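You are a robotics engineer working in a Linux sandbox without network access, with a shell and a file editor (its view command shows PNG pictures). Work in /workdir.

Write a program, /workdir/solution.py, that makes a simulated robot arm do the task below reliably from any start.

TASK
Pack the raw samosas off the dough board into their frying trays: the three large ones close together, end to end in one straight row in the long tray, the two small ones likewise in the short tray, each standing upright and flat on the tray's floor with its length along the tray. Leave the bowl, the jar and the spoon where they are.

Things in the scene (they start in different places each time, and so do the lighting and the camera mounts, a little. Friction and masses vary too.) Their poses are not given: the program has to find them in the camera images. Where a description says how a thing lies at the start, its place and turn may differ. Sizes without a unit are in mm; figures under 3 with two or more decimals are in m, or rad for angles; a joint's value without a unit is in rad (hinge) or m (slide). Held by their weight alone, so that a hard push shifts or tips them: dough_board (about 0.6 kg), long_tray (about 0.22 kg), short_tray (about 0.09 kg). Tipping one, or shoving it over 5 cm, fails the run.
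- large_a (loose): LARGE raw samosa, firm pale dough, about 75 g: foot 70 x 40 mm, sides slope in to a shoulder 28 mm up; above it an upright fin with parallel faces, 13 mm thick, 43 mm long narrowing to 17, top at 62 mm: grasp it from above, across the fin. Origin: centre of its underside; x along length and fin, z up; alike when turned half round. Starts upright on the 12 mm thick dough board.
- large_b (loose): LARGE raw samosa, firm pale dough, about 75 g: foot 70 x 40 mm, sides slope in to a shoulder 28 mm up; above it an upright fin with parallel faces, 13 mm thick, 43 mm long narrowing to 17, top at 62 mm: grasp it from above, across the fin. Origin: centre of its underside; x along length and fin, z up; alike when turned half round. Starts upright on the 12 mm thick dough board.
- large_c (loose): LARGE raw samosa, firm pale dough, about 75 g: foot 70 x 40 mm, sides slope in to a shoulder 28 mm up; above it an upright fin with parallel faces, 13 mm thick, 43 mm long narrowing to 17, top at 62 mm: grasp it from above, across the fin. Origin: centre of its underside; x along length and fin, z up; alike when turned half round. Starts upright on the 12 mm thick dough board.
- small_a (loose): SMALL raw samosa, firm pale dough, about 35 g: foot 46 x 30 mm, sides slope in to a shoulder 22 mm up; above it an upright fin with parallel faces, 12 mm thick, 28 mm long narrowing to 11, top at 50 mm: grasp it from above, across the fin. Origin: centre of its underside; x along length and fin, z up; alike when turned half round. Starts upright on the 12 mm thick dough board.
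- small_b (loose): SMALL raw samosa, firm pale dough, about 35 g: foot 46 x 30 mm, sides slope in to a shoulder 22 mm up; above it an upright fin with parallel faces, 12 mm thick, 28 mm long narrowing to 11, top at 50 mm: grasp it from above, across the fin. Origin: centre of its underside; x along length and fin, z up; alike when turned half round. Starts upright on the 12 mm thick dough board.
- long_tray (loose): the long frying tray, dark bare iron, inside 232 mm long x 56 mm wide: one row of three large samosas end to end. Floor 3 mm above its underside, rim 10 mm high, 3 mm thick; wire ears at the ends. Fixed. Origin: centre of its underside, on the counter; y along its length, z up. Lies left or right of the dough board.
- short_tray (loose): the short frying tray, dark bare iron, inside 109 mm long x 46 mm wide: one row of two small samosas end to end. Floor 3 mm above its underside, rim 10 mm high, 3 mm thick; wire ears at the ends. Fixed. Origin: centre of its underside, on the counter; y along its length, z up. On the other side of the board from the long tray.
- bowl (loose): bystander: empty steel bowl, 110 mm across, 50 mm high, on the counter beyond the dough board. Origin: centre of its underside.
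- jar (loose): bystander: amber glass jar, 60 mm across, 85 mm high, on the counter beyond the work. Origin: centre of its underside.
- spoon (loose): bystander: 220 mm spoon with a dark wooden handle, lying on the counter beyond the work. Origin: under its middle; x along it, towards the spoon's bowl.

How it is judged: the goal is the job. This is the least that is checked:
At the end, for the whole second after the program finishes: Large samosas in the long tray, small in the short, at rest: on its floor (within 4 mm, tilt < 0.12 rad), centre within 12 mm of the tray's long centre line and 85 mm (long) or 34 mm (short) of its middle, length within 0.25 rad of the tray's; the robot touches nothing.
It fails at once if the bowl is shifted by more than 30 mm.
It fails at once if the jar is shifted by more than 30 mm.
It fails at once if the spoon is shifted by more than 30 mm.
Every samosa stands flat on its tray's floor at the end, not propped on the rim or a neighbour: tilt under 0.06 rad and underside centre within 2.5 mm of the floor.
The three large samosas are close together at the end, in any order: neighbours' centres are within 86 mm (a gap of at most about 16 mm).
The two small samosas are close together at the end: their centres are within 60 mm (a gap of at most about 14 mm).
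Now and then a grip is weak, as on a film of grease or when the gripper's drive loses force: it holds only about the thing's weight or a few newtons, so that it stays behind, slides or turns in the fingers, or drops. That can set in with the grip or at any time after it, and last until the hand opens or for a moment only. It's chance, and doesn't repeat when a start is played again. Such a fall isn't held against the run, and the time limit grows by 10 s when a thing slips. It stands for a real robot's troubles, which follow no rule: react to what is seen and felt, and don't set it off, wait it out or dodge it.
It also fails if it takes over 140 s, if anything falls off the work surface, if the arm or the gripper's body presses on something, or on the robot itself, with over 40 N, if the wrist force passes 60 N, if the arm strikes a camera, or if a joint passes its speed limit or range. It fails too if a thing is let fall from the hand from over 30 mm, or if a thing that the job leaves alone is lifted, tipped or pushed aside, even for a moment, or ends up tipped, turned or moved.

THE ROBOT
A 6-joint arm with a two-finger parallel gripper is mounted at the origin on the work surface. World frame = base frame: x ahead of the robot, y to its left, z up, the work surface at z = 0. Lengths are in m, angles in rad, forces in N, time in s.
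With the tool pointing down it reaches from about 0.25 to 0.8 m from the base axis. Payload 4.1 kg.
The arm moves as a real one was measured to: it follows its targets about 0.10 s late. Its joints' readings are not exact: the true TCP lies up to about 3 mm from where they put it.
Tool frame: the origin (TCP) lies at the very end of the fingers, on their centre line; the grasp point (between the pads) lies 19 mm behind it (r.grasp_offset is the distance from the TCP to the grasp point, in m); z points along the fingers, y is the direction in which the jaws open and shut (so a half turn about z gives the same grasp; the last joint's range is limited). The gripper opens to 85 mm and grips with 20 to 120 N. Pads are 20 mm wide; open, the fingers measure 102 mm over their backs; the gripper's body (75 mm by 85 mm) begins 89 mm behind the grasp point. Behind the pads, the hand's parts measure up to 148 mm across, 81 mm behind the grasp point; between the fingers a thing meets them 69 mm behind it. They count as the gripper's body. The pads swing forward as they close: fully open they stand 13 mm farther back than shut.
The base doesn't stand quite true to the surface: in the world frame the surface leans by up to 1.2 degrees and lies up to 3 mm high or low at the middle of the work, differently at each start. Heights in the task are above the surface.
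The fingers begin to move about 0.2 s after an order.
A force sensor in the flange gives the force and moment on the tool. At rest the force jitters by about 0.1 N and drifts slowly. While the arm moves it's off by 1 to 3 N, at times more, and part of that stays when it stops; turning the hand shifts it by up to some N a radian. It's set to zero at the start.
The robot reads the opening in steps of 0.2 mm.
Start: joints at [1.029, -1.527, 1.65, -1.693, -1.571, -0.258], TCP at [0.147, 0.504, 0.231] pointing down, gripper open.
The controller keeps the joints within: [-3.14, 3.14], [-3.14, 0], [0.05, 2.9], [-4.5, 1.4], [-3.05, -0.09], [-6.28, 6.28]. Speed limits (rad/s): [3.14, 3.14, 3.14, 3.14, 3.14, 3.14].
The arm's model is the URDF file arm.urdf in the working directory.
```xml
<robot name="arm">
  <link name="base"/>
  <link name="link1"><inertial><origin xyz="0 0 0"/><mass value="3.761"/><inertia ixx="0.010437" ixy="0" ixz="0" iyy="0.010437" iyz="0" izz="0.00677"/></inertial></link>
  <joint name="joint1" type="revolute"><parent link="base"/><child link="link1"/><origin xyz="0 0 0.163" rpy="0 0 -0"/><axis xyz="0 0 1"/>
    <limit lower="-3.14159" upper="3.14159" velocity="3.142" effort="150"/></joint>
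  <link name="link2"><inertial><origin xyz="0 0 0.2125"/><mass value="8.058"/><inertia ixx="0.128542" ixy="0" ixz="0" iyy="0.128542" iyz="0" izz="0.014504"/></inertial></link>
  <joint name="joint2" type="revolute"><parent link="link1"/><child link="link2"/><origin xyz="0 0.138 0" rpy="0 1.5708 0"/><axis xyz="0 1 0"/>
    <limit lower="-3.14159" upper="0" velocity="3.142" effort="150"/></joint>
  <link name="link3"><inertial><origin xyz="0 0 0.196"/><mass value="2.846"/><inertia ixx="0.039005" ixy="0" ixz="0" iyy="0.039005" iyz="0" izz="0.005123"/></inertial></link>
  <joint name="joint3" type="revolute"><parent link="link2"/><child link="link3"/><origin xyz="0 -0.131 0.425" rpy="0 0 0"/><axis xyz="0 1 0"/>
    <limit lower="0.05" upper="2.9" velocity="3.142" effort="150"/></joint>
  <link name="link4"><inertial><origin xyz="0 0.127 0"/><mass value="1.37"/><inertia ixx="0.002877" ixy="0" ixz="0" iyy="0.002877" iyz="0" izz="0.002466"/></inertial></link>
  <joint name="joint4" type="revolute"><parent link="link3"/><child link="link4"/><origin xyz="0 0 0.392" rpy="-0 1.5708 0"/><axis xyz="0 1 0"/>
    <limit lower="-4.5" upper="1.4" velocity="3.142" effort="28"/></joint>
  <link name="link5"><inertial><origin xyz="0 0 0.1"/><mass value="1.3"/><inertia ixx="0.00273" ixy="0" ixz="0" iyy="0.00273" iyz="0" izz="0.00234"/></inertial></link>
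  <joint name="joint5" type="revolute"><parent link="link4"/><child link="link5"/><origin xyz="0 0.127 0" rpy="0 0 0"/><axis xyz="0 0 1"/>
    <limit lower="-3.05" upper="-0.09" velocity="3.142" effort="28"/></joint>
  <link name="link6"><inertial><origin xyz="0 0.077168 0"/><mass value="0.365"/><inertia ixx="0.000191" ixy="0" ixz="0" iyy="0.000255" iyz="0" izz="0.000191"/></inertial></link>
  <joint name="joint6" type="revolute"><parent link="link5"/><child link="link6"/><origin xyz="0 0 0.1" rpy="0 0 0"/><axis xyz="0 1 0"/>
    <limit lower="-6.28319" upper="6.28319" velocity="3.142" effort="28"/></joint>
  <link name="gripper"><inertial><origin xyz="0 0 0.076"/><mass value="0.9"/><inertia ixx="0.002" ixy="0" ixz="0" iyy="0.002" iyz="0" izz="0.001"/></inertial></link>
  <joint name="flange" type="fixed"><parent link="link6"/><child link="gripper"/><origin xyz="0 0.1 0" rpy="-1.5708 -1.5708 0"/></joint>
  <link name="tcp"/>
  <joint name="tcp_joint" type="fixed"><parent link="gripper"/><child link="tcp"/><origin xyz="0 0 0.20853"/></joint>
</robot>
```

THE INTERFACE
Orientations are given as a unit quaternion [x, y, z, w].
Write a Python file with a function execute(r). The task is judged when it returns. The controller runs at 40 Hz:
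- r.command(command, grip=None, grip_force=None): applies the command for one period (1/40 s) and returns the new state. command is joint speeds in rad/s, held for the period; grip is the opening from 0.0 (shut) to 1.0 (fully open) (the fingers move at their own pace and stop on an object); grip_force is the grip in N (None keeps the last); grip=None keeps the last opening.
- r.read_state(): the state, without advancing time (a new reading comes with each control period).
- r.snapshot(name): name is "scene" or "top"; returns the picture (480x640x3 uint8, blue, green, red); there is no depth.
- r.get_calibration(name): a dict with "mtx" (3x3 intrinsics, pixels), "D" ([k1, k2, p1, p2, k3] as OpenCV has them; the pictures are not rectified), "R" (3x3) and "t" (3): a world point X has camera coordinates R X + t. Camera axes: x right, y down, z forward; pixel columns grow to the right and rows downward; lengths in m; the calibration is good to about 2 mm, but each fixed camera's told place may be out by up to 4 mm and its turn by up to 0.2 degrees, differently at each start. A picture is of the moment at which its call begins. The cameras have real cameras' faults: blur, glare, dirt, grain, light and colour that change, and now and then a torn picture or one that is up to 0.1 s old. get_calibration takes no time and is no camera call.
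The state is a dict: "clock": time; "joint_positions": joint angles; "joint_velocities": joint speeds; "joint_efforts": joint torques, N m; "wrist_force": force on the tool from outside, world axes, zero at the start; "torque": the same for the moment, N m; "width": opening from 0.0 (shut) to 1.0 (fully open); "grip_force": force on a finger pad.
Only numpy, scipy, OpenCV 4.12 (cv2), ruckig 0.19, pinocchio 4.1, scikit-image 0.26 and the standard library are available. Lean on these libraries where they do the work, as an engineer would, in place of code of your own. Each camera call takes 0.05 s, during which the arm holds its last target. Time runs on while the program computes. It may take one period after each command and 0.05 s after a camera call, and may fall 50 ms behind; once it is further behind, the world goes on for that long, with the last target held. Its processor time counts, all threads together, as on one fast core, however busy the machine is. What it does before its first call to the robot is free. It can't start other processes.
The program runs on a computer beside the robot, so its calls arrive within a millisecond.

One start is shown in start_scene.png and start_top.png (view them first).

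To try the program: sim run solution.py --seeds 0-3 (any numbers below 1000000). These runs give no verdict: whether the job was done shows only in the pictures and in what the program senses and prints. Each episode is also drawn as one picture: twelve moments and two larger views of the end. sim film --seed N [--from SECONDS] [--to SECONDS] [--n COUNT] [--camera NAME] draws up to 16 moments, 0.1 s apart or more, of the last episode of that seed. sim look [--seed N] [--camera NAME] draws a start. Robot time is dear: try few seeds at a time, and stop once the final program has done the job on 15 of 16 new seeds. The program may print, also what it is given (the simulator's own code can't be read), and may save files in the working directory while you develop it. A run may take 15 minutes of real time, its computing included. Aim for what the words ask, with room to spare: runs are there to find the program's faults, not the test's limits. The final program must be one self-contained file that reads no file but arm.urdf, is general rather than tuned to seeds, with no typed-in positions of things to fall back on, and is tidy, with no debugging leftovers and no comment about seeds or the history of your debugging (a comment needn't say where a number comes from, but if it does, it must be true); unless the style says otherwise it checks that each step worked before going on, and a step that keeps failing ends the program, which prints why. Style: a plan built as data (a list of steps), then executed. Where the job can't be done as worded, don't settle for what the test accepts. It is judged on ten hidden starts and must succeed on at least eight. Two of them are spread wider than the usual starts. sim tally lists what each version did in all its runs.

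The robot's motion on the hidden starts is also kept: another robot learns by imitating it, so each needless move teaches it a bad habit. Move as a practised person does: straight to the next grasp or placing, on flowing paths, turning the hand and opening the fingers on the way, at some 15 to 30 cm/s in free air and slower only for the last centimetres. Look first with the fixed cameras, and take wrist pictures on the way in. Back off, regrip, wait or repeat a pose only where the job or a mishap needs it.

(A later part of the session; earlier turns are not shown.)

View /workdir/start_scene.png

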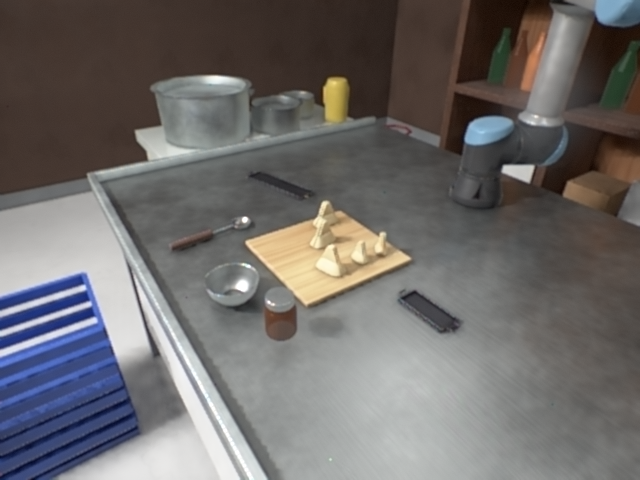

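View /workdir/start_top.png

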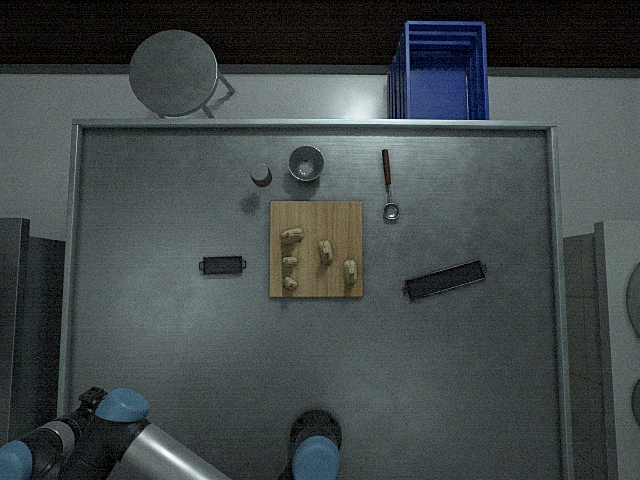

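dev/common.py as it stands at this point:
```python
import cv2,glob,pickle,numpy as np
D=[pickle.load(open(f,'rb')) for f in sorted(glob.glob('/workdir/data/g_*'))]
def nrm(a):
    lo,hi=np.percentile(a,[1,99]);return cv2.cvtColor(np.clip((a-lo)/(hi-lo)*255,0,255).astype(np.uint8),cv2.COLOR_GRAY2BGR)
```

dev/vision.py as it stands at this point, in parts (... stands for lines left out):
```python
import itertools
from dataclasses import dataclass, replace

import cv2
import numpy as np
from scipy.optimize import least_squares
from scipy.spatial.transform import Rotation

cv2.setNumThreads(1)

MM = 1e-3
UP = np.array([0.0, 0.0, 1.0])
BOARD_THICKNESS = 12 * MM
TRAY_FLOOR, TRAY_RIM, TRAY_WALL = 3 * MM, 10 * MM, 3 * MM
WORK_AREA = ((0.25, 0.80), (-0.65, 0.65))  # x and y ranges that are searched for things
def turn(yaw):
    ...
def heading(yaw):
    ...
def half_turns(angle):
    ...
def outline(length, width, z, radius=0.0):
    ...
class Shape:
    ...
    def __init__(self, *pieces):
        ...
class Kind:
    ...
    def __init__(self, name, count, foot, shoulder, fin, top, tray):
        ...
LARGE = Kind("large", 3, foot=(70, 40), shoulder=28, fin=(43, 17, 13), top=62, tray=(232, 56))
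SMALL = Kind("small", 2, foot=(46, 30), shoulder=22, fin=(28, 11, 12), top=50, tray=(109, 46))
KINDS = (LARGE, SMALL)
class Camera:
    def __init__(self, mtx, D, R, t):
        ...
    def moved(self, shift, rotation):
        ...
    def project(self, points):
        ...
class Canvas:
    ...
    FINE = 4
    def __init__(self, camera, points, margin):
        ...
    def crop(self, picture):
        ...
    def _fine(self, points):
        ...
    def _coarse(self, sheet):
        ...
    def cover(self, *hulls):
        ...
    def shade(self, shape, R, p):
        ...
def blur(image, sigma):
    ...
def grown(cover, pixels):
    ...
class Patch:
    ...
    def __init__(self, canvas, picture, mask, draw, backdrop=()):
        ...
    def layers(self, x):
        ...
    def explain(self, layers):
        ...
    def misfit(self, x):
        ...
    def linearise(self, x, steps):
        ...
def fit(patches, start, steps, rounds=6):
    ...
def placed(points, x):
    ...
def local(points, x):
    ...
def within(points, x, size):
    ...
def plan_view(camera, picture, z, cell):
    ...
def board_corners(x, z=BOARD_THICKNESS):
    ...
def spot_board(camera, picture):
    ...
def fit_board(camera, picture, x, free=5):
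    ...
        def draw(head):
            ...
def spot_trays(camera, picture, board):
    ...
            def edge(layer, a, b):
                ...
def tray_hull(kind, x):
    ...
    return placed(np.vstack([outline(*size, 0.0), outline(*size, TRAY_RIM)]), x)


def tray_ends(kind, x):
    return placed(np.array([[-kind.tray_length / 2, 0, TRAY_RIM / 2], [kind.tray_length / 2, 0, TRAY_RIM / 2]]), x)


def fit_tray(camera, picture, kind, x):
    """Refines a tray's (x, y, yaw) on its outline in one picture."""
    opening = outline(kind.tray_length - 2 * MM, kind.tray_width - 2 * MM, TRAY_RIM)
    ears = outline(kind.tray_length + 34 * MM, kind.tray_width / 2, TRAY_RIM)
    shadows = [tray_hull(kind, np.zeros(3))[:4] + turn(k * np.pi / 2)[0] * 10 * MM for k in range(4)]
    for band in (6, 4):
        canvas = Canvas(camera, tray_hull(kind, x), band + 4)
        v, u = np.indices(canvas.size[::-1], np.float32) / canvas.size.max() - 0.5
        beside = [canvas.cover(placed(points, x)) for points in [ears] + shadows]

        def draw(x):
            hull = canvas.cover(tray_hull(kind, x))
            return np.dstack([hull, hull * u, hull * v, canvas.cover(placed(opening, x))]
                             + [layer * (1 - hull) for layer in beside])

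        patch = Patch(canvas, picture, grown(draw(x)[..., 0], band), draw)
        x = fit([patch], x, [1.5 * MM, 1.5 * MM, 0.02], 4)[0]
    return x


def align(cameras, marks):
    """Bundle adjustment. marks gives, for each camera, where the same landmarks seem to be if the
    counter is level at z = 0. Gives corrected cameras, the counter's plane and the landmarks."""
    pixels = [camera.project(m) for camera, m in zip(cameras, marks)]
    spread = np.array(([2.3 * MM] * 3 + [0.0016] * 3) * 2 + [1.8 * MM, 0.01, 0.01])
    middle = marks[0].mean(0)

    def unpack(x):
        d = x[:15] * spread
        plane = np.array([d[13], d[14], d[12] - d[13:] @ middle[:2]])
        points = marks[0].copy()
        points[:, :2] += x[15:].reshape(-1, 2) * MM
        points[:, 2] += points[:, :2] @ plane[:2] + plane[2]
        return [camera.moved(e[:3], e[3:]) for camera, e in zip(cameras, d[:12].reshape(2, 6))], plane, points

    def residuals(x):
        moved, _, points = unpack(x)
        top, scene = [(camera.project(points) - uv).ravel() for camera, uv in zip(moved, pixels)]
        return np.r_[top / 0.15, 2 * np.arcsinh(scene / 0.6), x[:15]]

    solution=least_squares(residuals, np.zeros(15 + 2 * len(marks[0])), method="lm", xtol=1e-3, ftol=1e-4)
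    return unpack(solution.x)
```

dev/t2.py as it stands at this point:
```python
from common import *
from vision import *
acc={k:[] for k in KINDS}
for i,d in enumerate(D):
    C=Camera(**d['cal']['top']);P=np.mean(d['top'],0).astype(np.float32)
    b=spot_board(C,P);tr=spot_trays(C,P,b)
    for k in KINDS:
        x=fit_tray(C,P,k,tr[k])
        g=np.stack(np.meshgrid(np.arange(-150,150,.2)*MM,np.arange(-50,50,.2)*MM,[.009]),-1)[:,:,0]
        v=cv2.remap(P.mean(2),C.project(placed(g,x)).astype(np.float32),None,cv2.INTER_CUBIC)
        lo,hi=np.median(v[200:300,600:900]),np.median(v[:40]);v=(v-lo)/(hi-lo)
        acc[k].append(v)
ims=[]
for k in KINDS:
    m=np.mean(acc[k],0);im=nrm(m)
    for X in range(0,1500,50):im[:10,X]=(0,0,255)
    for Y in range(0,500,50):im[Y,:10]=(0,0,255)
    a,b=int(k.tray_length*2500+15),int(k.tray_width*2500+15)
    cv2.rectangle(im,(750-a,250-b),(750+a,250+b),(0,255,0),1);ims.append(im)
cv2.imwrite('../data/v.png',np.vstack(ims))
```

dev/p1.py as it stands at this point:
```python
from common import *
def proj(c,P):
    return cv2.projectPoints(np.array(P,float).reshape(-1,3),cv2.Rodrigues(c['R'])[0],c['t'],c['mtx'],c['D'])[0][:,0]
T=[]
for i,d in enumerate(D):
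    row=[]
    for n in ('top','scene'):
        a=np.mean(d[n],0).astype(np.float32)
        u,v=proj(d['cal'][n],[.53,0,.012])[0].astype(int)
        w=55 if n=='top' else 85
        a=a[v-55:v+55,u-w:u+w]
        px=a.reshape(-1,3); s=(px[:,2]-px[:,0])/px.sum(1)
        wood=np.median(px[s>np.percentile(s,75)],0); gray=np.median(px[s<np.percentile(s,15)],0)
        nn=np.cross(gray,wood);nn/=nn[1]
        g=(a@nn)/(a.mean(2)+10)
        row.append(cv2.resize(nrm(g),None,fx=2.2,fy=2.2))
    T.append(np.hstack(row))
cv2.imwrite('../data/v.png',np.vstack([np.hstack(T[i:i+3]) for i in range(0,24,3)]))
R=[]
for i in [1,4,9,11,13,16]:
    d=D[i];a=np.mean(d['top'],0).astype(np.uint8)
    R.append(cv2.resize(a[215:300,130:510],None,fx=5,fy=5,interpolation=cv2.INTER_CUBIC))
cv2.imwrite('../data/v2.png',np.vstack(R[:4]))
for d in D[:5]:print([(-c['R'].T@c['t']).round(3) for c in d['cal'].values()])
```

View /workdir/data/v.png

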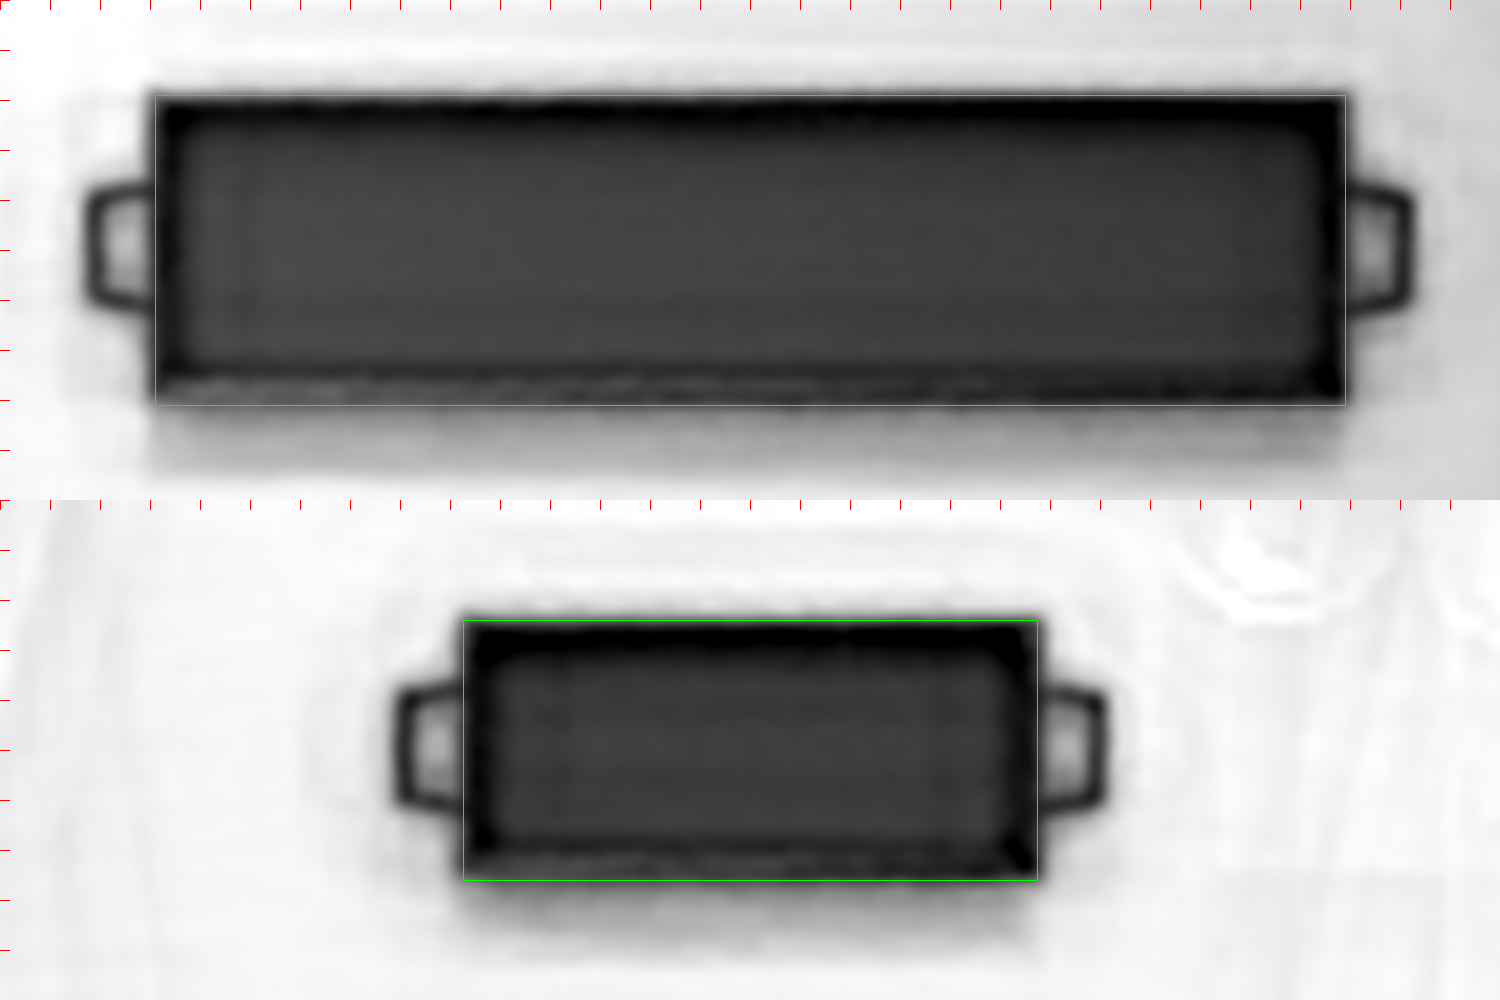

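```bash
cd /workdir/dev; python - <<'E'
s=open('vision.py').read()
a=s.index('def fit_tray');b=s.index('def align')
s=s[:a]+'''def fit_tray(camera, picture, kind, x, hidden=None):
    """Refines a tray's (x, y, yaw) on its outline and its ears in one picture."""
    opening = outline(kind.tray_length - 2 * MM, kind.tray_width - 2 * MM, TRAY_RIM)
    outer, inner = (outline(kind.tray_length + 2 * (15 * MM + wire), 2 * (11 * MM + wire), TRAY_RIM - MM)
                    for wire in (1.3 * MM, -1.7 * MM))
    for band in (6, 4):
        canvas = Canvas(camera, tray_hull(kind, x), band + 10)
        v, u = np.indices(canvas.size[::-1], np.float32) / canvas.size.max() - 0.5

        def draw(x):
            hull = canvas.cover(tray_hull(kind, x))
            ears = (canvas.cover(placed(outer, x)) - canvas.cover(placed(inner, x))) * (1 - hull)
            return np.dstack([hull, ears, hull * u, hull * v, canvas.cover(placed(opening, x))])

        mask = grown(draw(x)[..., :2].sum(2), band)
        if hidden:
            mask &= ~grown(canvas.cover(*hidden), 2)
        x = fit([Patch(canvas, picture, mask, draw)], x, [1.5 * MM, 1.5 * MM, 0.02], 4)[0]
    return x


'''+s[b:]
s=s.replace('''    solution=least''','''    solution = least''')
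s+='''

# ---------------------------------------------------------------- samosas

@dataclass(eq=False)
class Samosa:
    kind: Kind
    pose: np.ndarray  # x, y, yaw, z, roll, pitch of the centre of its underside

    @property
    def position(self):
        return self.pose[[0, 1, 3]]

    @property
    def rotation(self):
        (cr, cp), (sr, sp) = np.cos(self.pose[4:]), np.sin(self.pose[4:])
        return turn(self.pose[2]) @ [[cp, sp * sr, sp * cr], [0, cr, -sr], [-sp, cp * sr, cp * cr]]

    @property
    def points(self):
        return self.kind.shape.points @ self.rotation.T + self.position

    def shade(self, canvas):
        return canvas.shade(self.kind.shape, self.rotation, self.position)


POSE_STEPS = np.array([1.2 * MM, 1.2 * MM, 0.06, 1.2 * MM, 0.06, 0.06])


def over(front, back):
    return front + (1 - front[..., :1]) * back


class Workspace:
    """What the cameras have told of the counter, the board, the trays and the samosas."""

    def __init__(self, cameras, pictures):
        told = self.cameras = cameras
        self.plane = np.zeros(3)
        self.board = fit_board(cameras[0], pictures[0], spot_board(cameras[0], pictures[0]))
        boards = [self.board, fit_board(cameras[1], pictures[1], self.board, free=3)]
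        spotted = spot_trays(cameras[0], pictures[0], self.board)
        trays = [{kind: fit_tray(camera, picture, kind, x + np.r_[(board - self.board)[:2], 0.0])
                  for kind, x in spotted.items()} for camera, picture, board in zip(cameras, pictures, boards)]
        marks = [np.vstack([tray_ends(kind, t[kind]) for kind in KINDS] + [board_corners(b)])
                 for t, b in zip(trays, boards)]
        self._align(told, marks)
        self.samosas = self._find_samosas(pictures)

    def _align(self, told, marks):
        self.cameras, self.plane, points = align(told, marks)
        self.trays = {kind: np.r_[(a + b)[:2] / 2, np.arctan2(*(b - a)[1::-1])]
                      for kind, (a, b) in zip(KINDS, points[:4].reshape(2, 2, 3))}
        self.board[:2] = points[4:8, :2].mean(0)

    def level(self, xy):
        """Height of the counter."""
        return np.asarray(xy)[..., :2] @ self.plane[:2] + self.plane[2]

    def on_counter(self, points):
        return points + self.level(points)[..., None] * UP

    def standing(self, kind, x, height):
        return Samosa(kind, np.array([*x[:3], self.level(x) + height, 0.0, 0.0]))

    def doughness(self, camera, picture):
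        """The part of each pixel's colour that is no mix of the counter's and the board's."""
        pixels = Canvas(camera, board_corners(self.board), 15).crop(picture).reshape(-1, 3)
        warmth = (pixels[:, 2] - pixels[:, 0]) / (pixels.sum(1) + 30)
        grey, wood = (np.median(pixels[np.argsort(warmth)[part]], 0)
                      for part in (slice(len(pixels) // 6), slice(-len(pixels) // 3, None)))
        normal = np.cross(grey, wood)
        return (picture @ (normal / normal[1]) / (picture.mean(2) + 10)).astype(np.float32)

    def _candidates(self, pictures):
        """Likely (x, y) of samosas on the board with the best yaw of each kind, by template matching."""
        half = self.board[3:] / 2 - 12 * MM
        grid = np.stack(np.meshgrid(*(np.arange(-h, h, 2 * MM) for h in half), [BOARD_THICKNESS]), -1)[:, :, 0]
        grid = self.on_counter(placed(grid, self.board))
        yaws = np.arange(0, np.pi, np.pi / 12)
        scores = np.zeros((len(KINDS), len(yaws), *grid.shape[:2]))
        for camera, picture, weight in zip(self.cameras, pictures, (1.0, 0.7)):
            window = Canvas(camera, board_corners(self.board), 40)
            dough = blur(window.crop(self.doughness(camera, picture)), 0.7)
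            spots = (camera.project(grid) - window.corner).astype(np.float32)
            for (k, kind), (j, yaw) in itertools.product(enumerate(KINDS), enumerate(yaws)):
                model = self.standing(kind, [*self.board[:2], yaw], BOARD_THICKNESS)
                canvas = Canvas(camera, model.points, 5)
                cover = blur(model.shade(canvas)[..., 0], 1.0)
                around = grown(cover, 3).astype(np.float32)
                around /= around.sum()
                cover -= (cover * around).sum()
                cover *= around / np.sqrt((cover ** 2 * around).sum())
                match, mean, square = (cv2.filter2D(image, -1, kernel, anchor=(0, 0)) for image, kernel in
                                       ((dough, cover), (dough, around), (dough ** 2, around)))
                match /= np.sqrt(np.maximum(square - mean ** 2, 0) + 0.003 ** 2)
                origin = (camera.project(model.position) - canvas.corner).astype(np.float32)
                scores[k, j] += weight * cv2.remap(match, spots - origin, None, cv2.INTER_LINEAR)
        best, found = scores.max((0, 1)), []
        for _ in range(8):
            peak = grid[np.unravel_index(np.argmax(best), best.shape)]
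            distance = np.linalg.norm(grid - peak, axis=2)
            near = distance < 14 * MM
            options = []
            for kind, score in zip(KINDS, scores[:, :, near]):
                j, i = np.unravel_index(np.argmax(score), score.shape)
                options.append(self.standing(kind, [*grid[near][i, :2], yaws[j]], BOARD_THICKNESS))
            found.append((best.max(), options))
            best[distance < 45 * MM] = -np.inf
        return found

    def patches(self, pictures, region, others, model, margin=4, hidden=()):
        """One patch for each camera that has a picture, covering the samosas in `region`.
        model(x) is the samosa to be fitted, `others` stay as they are, `hidden` hulls are left out."""
        patches = []
        for camera, picture in zip(self.cameras, pictures):
            if picture is None:
                continue
            canvas = Canvas(camera, np.vstack([s.points for s in region]), margin + 3)
            mask = grown(sum(s.shade(canvas)[..., 0] for s in region), margin)
            if hidden:
                mask &= ~grown(canvas.cover(*hidden), 1)
            if mask.sum() < 150:
                continue
            distance = np.linalg.norm(camera.centre - region[0].position)
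            front = back = np.zeros((*mask.shape, 4), np.float32)
            for other in sorted(others, key=lambda s: -np.linalg.norm(camera.centre - s.position)):
                if np.linalg.norm(camera.centre - other.position) < distance:
                    front = over(other.shade(canvas), front)
                else:
                    back = over(other.shade(canvas), back)
            ground = [board_corners(self.board), np.vstack([board_corners(self.board), board_corners(self.board, 0.0)])]
            ground += [tray_hull(kind, x) for kind, x in self.trays.items()]
            ground = [cover for cover in (canvas.cover(self.on_counter(g)) for g in ground) if np.ptp(cover[mask]) > 0]

            def draw(x, canvas=canvas, front=front, back=back, ground=ground):
                dough = over(front, back if x is None else over(model(x).shade(canvas), back))
                return np.dstack([dough] + [cover * (1 - dough[..., 0]) for cover in ground])

            patches.append(Patch(canvas, picture, mask, draw))
        return patches

    def refine(self, pictures, samosa, others, free=(0, 1, 2), hidden=(), margin=4, rounds=6):
        """Fits the `free` parts of a samosa's pose; gives the fitted samosa and their covariance."""
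        free = list(free)

        def model(x):
            pose = samosa.pose.copy()
            pose[free] = x
            return Samosa(samosa.kind, pose)

        patches = self.patches(pictures, [samosa], others, model, margin, hidden)
        if not patches:
            return samosa, np.eye(len(free))
        x, covariance = fit(patches, samosa.pose[free], POSE_STEPS[free], rounds)
        return model(x), covariance

    def evidence(self, pictures, options, others, hidden=()):
        """How much better each option explains the pictures than nothing there would."""
        patches = self.patches(pictures, options, others, lambda samosa: samosa, 4, hidden)
        nothing = sum(patch.misfit(None) for patch in patches)
        return np.array([nothing - sum(patch.misfit(option) for patch in patches) for option in options])

    def _find_samosas(self, pictures):
        total = sum(kind.count for kind in KINDS)
        candidates = self._candidates(pictures)
        self.dbg=[round(c[0],2) for c in candidates]
        sites = [options for score, options in candidates if score > 0.6 * candidates[total - 1][0]]
        chosen = {i: sites[i][1] for i in range(total)}
        for _ in range(2):
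            gains = []
            for i, options in enumerate(sites):
                others = [s for j, s in chosen.items() if j != i]
                options[:] = [self.refine(pictures, option, others, rounds=3)[0] for option in options]
                gains.append(self.evidence(pictures, options, others))
                if i in chosen:
                    chosen[i] = options[np.argmax(gains[-1])]
            columns = [k for k, kind in enumerate(KINDS) for _ in range(kind.count)]
            rows, picks = linear_sum_assignment(np.array(gains)[:, columns], maximize=True)
            chosen = {i: sites[i][columns[j]] for i, j in zip(rows, picks)}
        self.dbg2=np.round(gains).astype(int).tolist()
        return list(chosen.values())
'''
s=s.replace('import least_squares','import least_squares, linear_sum_assignment')
open('vision.py','w').write(s)
E
cat > t3.py <<'E'
from common import *
from vision import *
import time
np.set_printoptions(precision=1,suppress=True,linewidth=220)
def overlay(W,P,sam,f=3):
    row=[]
    for C,p,w in zip(W.cameras,P,(52,62)):
        u,v=C.project(np.r_[W.board[:2],.03]).astype(int)-[w,52]
        im=cv2.resize(p[v:v+104,u:u+2*w].astype(np.uint8),None,fx=f,fy=f,interpolation=cv2.INTER_CUBIC)
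        for s in sam:
            for pc in s.kind.shape.pieces:
                cv2.polylines(im,[cv2.convexHull(np.int32(((C.project(s.points[pc])-[u,v]+.5)*f-.5)*16))],True,(0,0,255) if s.kind is LARGE else (255,0,0),1,cv2.LINE_AA,4)
        row.append(im)
    return np.hstack(row)
if __name__=='__main__':
  T=[];E=[]
  for i,d in enumerate(D):
    C=[Camera(**d['cal'][n]) for n in('top','scene')];P=[np.mean(d[n][:4],0).astype(np.float32) for n in('top','scene')]
    t0=time.time();W=Workspace(C,P);t=time.time()-t0
    print(i,round(t,2),np.array(W.dbg)*10,W.dbg2)
    e=[]
    for s in W.samosas:
        o=[q for q in W.samosas if q is not s]
        a,ca=W.refine([P[0],None],s,o);b,cb=W.refine([None,P[1]],s,o)
        e.append(np.r_[(b.pose-a.pose)[:3],np.sqrt(ca.diagonal()),np.sqrt(cb.diagonal())]*np.tile([1e3,1e3,57],3))
    e=np.array(e);print('    ',e[:,:3].mean(0),(e[:,:3]-np.median(e[:,:3],0)).ravel(),np.median(e[:,3:],0));E.append(e[:,:3]-e[:,:3].mean(0))
    T.append(overlay(W,P,W.samosas))
  print(np.vstack(E).std(0))
  cv2.imwrite('../data/v.png',np.vstack([np.hstack(T[i:i+3]) for i in range(0,12,3)]))
  cv2.imwrite('../data/v2.png',np.vstack([np.hstack(T[i:i+3]) for i in range(12,24,3)]))
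E
OMP_NUM_THREADS=1 python t3.py
```

View /workdir/data/v.png

View /workdir/data/v2.png

```text
0 1.21 [15.2 14.8 14.6 13.6 12.4  7.6  6.6  6.4] [[5310, 2186], [2334, 3575], [4139, 2398], [3304, 1903], [1591, 3463], [-3698, -1439]]
     [-3.  -3.8  0.4] [  0.    0.7 -11.9  -2.8   0.6 -10.1   0.   -2.2   4.    0.   -0.6   4.5  -3.6   0.    0. ] [0.6 0.7 2.  0.7 0.9 3.3]
1 1.31 [13.2 12.2 11.6 11.5 10.7  9.2  8.7  8.6] [[3996, 1532], [2845, 1813], [1814, 3787], [3650, 1720], [1180, 2872], [-2195, -1179], [-65, -743], [252, -52]]
     [ 0.4 -1.1  1.5] [ -0.7  -0.3   7.6   0.7   2.3   0.   -1.7  -2.5 -11.6   0.    0.   -5.9   0.5   1.8   3.9] [0.8 0.7 2.2 0.7 0.7 3. ]
2 1.3 [14.5 13.5 12.8 12.4 10.9  9.7  8.   7.7] [[3585, 1514], [1097, 2899], [2630, 1755], [3554, 2312], [1851, 2508], [1512, 982], [-3009, -2257], [-3137, -1794]]
     [-4.5 -2.5  4.6] [ 0.   2.1 -3.2 -2.9  0.  10.3 -3.6 -0.2 -6.3  0.5  2.9  0.   1.1 -5.1 16.4] [0.6 0.7 2.  0.7 0.9 3. ]
3 1.28 [14.7 13.6 13.3 11.8 11.5  9.1  8.6  7.9] [[5123, 3293], [3230, 1223], [3058, 2031], [2416, 4348], [1004, 3688], [1175, 892], [616, 356], [-20, -182]]
     [-0.4 -3.5 -1.3] [-0.   0.  -0.2 -0.5 -3.1  0.   0.   0.4  6.6  0.5 -3.1 -1.8  2.8  1.8  2. ] [0.5 0.7 1.9 0.7 0.9 2.6]
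4 1.16 [13.7 13.6 13.2 12.7 11.9  7.5  7.1  6.7] [[3146, 715], [4107, 3214], [2241, 3259], [2307, 3840], [3337, 1715], [93, -371]]
     [-2.9 -2.3  5.6] [-2.6 -0.7  0.   3.8  0.   5.9 -2.1 -3.   3.   0.   0.1 -5.3  2.1  0.  -3.1] [0.8 0.8 2.5 0.7 1.  2.3]
5 1.11 [14.1 14.  14.  13.7 13.4  8.6  7.9  7.5] [[2717, 1877], [4004, 2033], [2107, 3812], [3937, 1236], [2008, 3339], [-1732, -1326]]
     [-3.5 -6.1  2.7] [  0.    0.    0.    0.2  -0.9   0.   -0.    2.4 -20.6  -0.2  -3.3  -2.1   1.9   0.5   8.8] [0.6 0.6 1.8 0.8 1.  2.7]
6 1.16 [14.1 13.9 13.9 13.4 12.9  8.7  7.6  6.9] [[6447, 2312], [3327, 1700], [3428, 1233], [2985, 4794], [1149, 3219], [-1335, -1233]]
     [-2.  -6.6 -2.6] [ 0.  -0.2  1.1 -0.1 -1.1  1.1  3.2  0.   0.  -0.6  2.4 -5.2  3.2  2.8 -0.5] [0.7 0.7 2.5 0.6 0.8 2.1]
7 1.21 [13.3 13.1 13.1 11.1  9.8  8.2  7.   6.8] [[3605, 2808], [3191, 5801], [4877, 3033], [1242, 3442], [4089, 1836], [-1503, -744], [-943, -690], [-926, -559]]
     [-3.7 -4.3  1.1] [ 1.3  0.1  5.1 -0.  -0.1  0.   1.9  0.  -3.3 -0.1 -1.1  5.4  0.   2.4 -0.9] [0.7 0.9 2.3 0.6 0.8 1.7]
8 1.02 [15.3 14.9 14.5 14.2 13.7  7.4  6.4  5.4] [[4607, 2822], [2702, 1834], [2311, 3121], [4596, 1350], [1402, 2914]]
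     [-5.6 -5.8  1.6] [ 0.7 -0.5  0.  -2.3 -3.4 -8.  -1.3  0.  11.4  0.   5.4 -5.3  4.   6.1 10.7] [0.7 0.6 1.9 0.8 0.9 2.1]
9 1.09 [15.1 14.8 14.7 14.6 13.9  7.8  7.6  7.1] [[3921, 2468], [3043, 2254], [2033, 2780], [3652, 1749], [1597, 2957]]
     [-2.2 -3.   6. ] [-2.5 -5.5 -3.3  3.2  3.1 -4.1  0.  -2.8 16.7 -0.7  0.   1.5  1.7  1.2  0. ] [0.7 0.7 2.  0.9 1.  2.8]
10 1.16 [14.3 13.8 13.5 12.5 12.3  8.3  7.4  7.3] [[4786, 2234], [2833, 4194], [3477, 1932], [2633, 658], [1473, 2825], [527, 12]]
     [-2.6 -1.7  5.5] [ 0.9 -1.3  0.  -0.1 -0.2  9.9  0.   2.8 -3.2 -1.6  0.  -6.1  0.3  0.4  0.3] [0.7 0.7 2.2 0.7 0.8 2.3]
11 1.15 [14.  13.8 13.  12.3 12.2  7.5  7.3  7.2] [[3476, 2063], [1799, 4130], [4017, 1495], [4845, 3048], [1674, 4074], [-4649, -707]]
     [-3.6 -5.6  0.6] [ 2.4  4.4  7.8 -0.6  0.   0.   3.   3.   3.6  0.  -1.6 -8.5 -1.  -0.4 -9.8] [0.6 0.8 2.1 0.6 0.8 1.9]
12 0.98 [14.9 14.4 13.8 12.7 11.9  6.3  5.5  4.7] [[3541, 1908], [2957, 4470], [2676, 1114], [2335, 939], [1510, 2184]]
     [-2.8  0.2 -8. ] [  0.   -3.5   0.    0.8  -2.3   4.7  -0.7   3.9  -9.9   3.8   0.    4.1  -0.1   3.2 -10.8] [0.8 0.6 2.4 0.8 1.1 3.2]
13 1.03 [13.9 13.7 13.7 13.1 12.7  7.3  6.8  6.5] [[3764, 924], [5405, 1856], [4068, 1541], [1292, 2392], [2575, 4144]]
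     [-2.9 -3.3 -3.9] [  3.5   2.1 -10.5   0.    0.8   2.8  -0.8  -2.4   0.    0.2   0.  -12.1  -0.2  -2.3   2.8] [0.8 0.9 2.5 0.7 0.8 2.7]
14 1.08 [14.3 13.7 13.4 12.4 12.3  7.3  7.3  6.8] [[5008, 2376], [3504, 3943], [1133, 2043], [3241, 1350], [2889, 1171]]
     [-3.4 -3.8  1.9] [ 0.9  0.  -8.1  0.   4.7  1.5 -1.6 -1.4  6.9  0.2  6.5  0.  -1.7 -2.3 -3. ] [0.7 0.6 2.1 0.8 0.9 3.7]
15 1.06 [14.3 14.  13.7 13.7 12.4  7.3  6.9  6.4] [[2297, 1439], [3652, 2520], [3171, 1567], [1124, 3203], [1120, 2481]]
     [-0.1 -2.1 -1.6] [-0.4 -0.4  0.   1.   0.3 13.2  0.  -0.1  2.2  0.9  0.8 -1.1 -2.1  0.  -4.7] [0.8 0.9 2.4 0.7 0.9 3.1]
16 1.12 [13.  13.  12.8 12.7 11.9  8.   6.5  5.4] [[2566, 1382], [4358, 1690], [3294, 1551], [1807, 2383], [2533, 4336], [-24, -338]]
     [-3.2 -0.8 -2.4] [ -1.3   0.4   0.    1.5   1.7   7.2   3.2  -1.4   0.9   0.   -4.2 -29.2  -0.1   0.   -4.3] [0.7 0.7 2.2 0.7 0.9 3.3]
17 1.29 [13.8 13.4 12.4 11.3 11.2  8.7  8.2  7.8] [[4281, 2519], [1481, 3062], [3518, 2178], [2395, 1520], [2152, 2313], [-1189, -1447], [-2421, 124], [-10, -39]]
     [-6.2 -7.   1.6] [ 2.7  1.   8.5  0.  -2.9 -2.3  3.3  1.4  5.5 -2.5  0.   0.  -2.9 -0.9 -1.4] [0.8 0.6 2.1 0.7 0.9 2.3]
18 1.34 [11.6 11.2 11.2 10.1  9.6  9.1  8.9  8.5] [[3841, 2162], [2450, 1065], [3326, 1081], [2507, 4013], [-25, -56], [778, 3724], [-1473, -138], [-184, -1367]]
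     [-6.3 -2.  -2.3] [ 3.5  2.8  6.1 -0.3 -4.8 -5.8 -1.   1.2  0.   0.  -0.2  3.2  1.1  0.  -9.9] [0.7 0.7 2.4 0.7 0.9 2.4]
19 1.03 [15.1 13.9 13.8 13.5 13.1  7.1  6.5  5.9] [[5549, 3058], [2032, 3085], [1934, 1426], [1785, 3298], [2737, 2106]]
     [-7.1 -5.5  0.6] [  5.    3.1   0.    0.    4.9 -16.8  -1.4  -3.4   6.1   0.9   0.    9.   -2.   -1.3  -3.5] [0.6 0.8 2.  0.7 0.9 2.3]
20 1.12 [15.4 14.7 14.7 14.4 14.2  7.1  7.1  7. ] [[2939, 1958], [2756, 1311], [3114, 1039], [1155, 1842], [1542, 2671]]
     [-5.6 -1.3 -4.9] [ 0.  -0.1  0.  -2.1  4.5  3.8  0.   0.  -8.3  7.1  9.   2.4 -2.4 -2.1 -5.8] [0.6 0.7 2.5 0.5 0.8 2.5]
21 1.05 [15.7 15.4 15.2 15.  14.7  7.2  6.5  5.9] [[1903, 3309], [2368, 3695], [3556, 1473], [4775, 2480], [3635, 2520]]
     [-3.6 -3.5  0.5] [ 1.9 -1.8  0.  -1.4  2.4 -8.5  4.2  2.4  0.3  0.   0.   3.3 -0.3 -1.9 -0.8] [0.7 0.7 1.9 0.7 0.9 3.4]
22 1.19 [14.4 14.  13.9 12.4 11.7  8.3  7.4  6.7] [[2481, 1593], [2600, 939], [2641, 1886], [-858, 1019], [2411, 5065], [-1007, -938], [-2675, -766]]
     [-4.  -3.2 -0.4] [ 0.8 -2.4  7.8  0.  -0.1 -0.2 -4.5  0.  -5.9  3.8  5.   0.  -2.7  0.2 12.1] [0.8 0.9 2.4 0.7 0.7 2.5]
23 1.19 [9.7 9.7 8.8 7.5 7.2 7.2 7.1 7.1] [[2057, 1010], [757, 1334], [1643, 2685], [1722, 1102], [3212, 5806], [-1742, -1525], [-29, 186], [504, 892]]
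     [  0.3  -2.3 -11.1] [ -0.7   2.    0.    7.1  -9.4 -22.6  -1.1   0.  -24.5  18.9  10.2   1.1   0.   -4.3   3.4] [1.2 1.  4.1 0.9 1.  3.4]
[2.4 2.6 7. ]
```

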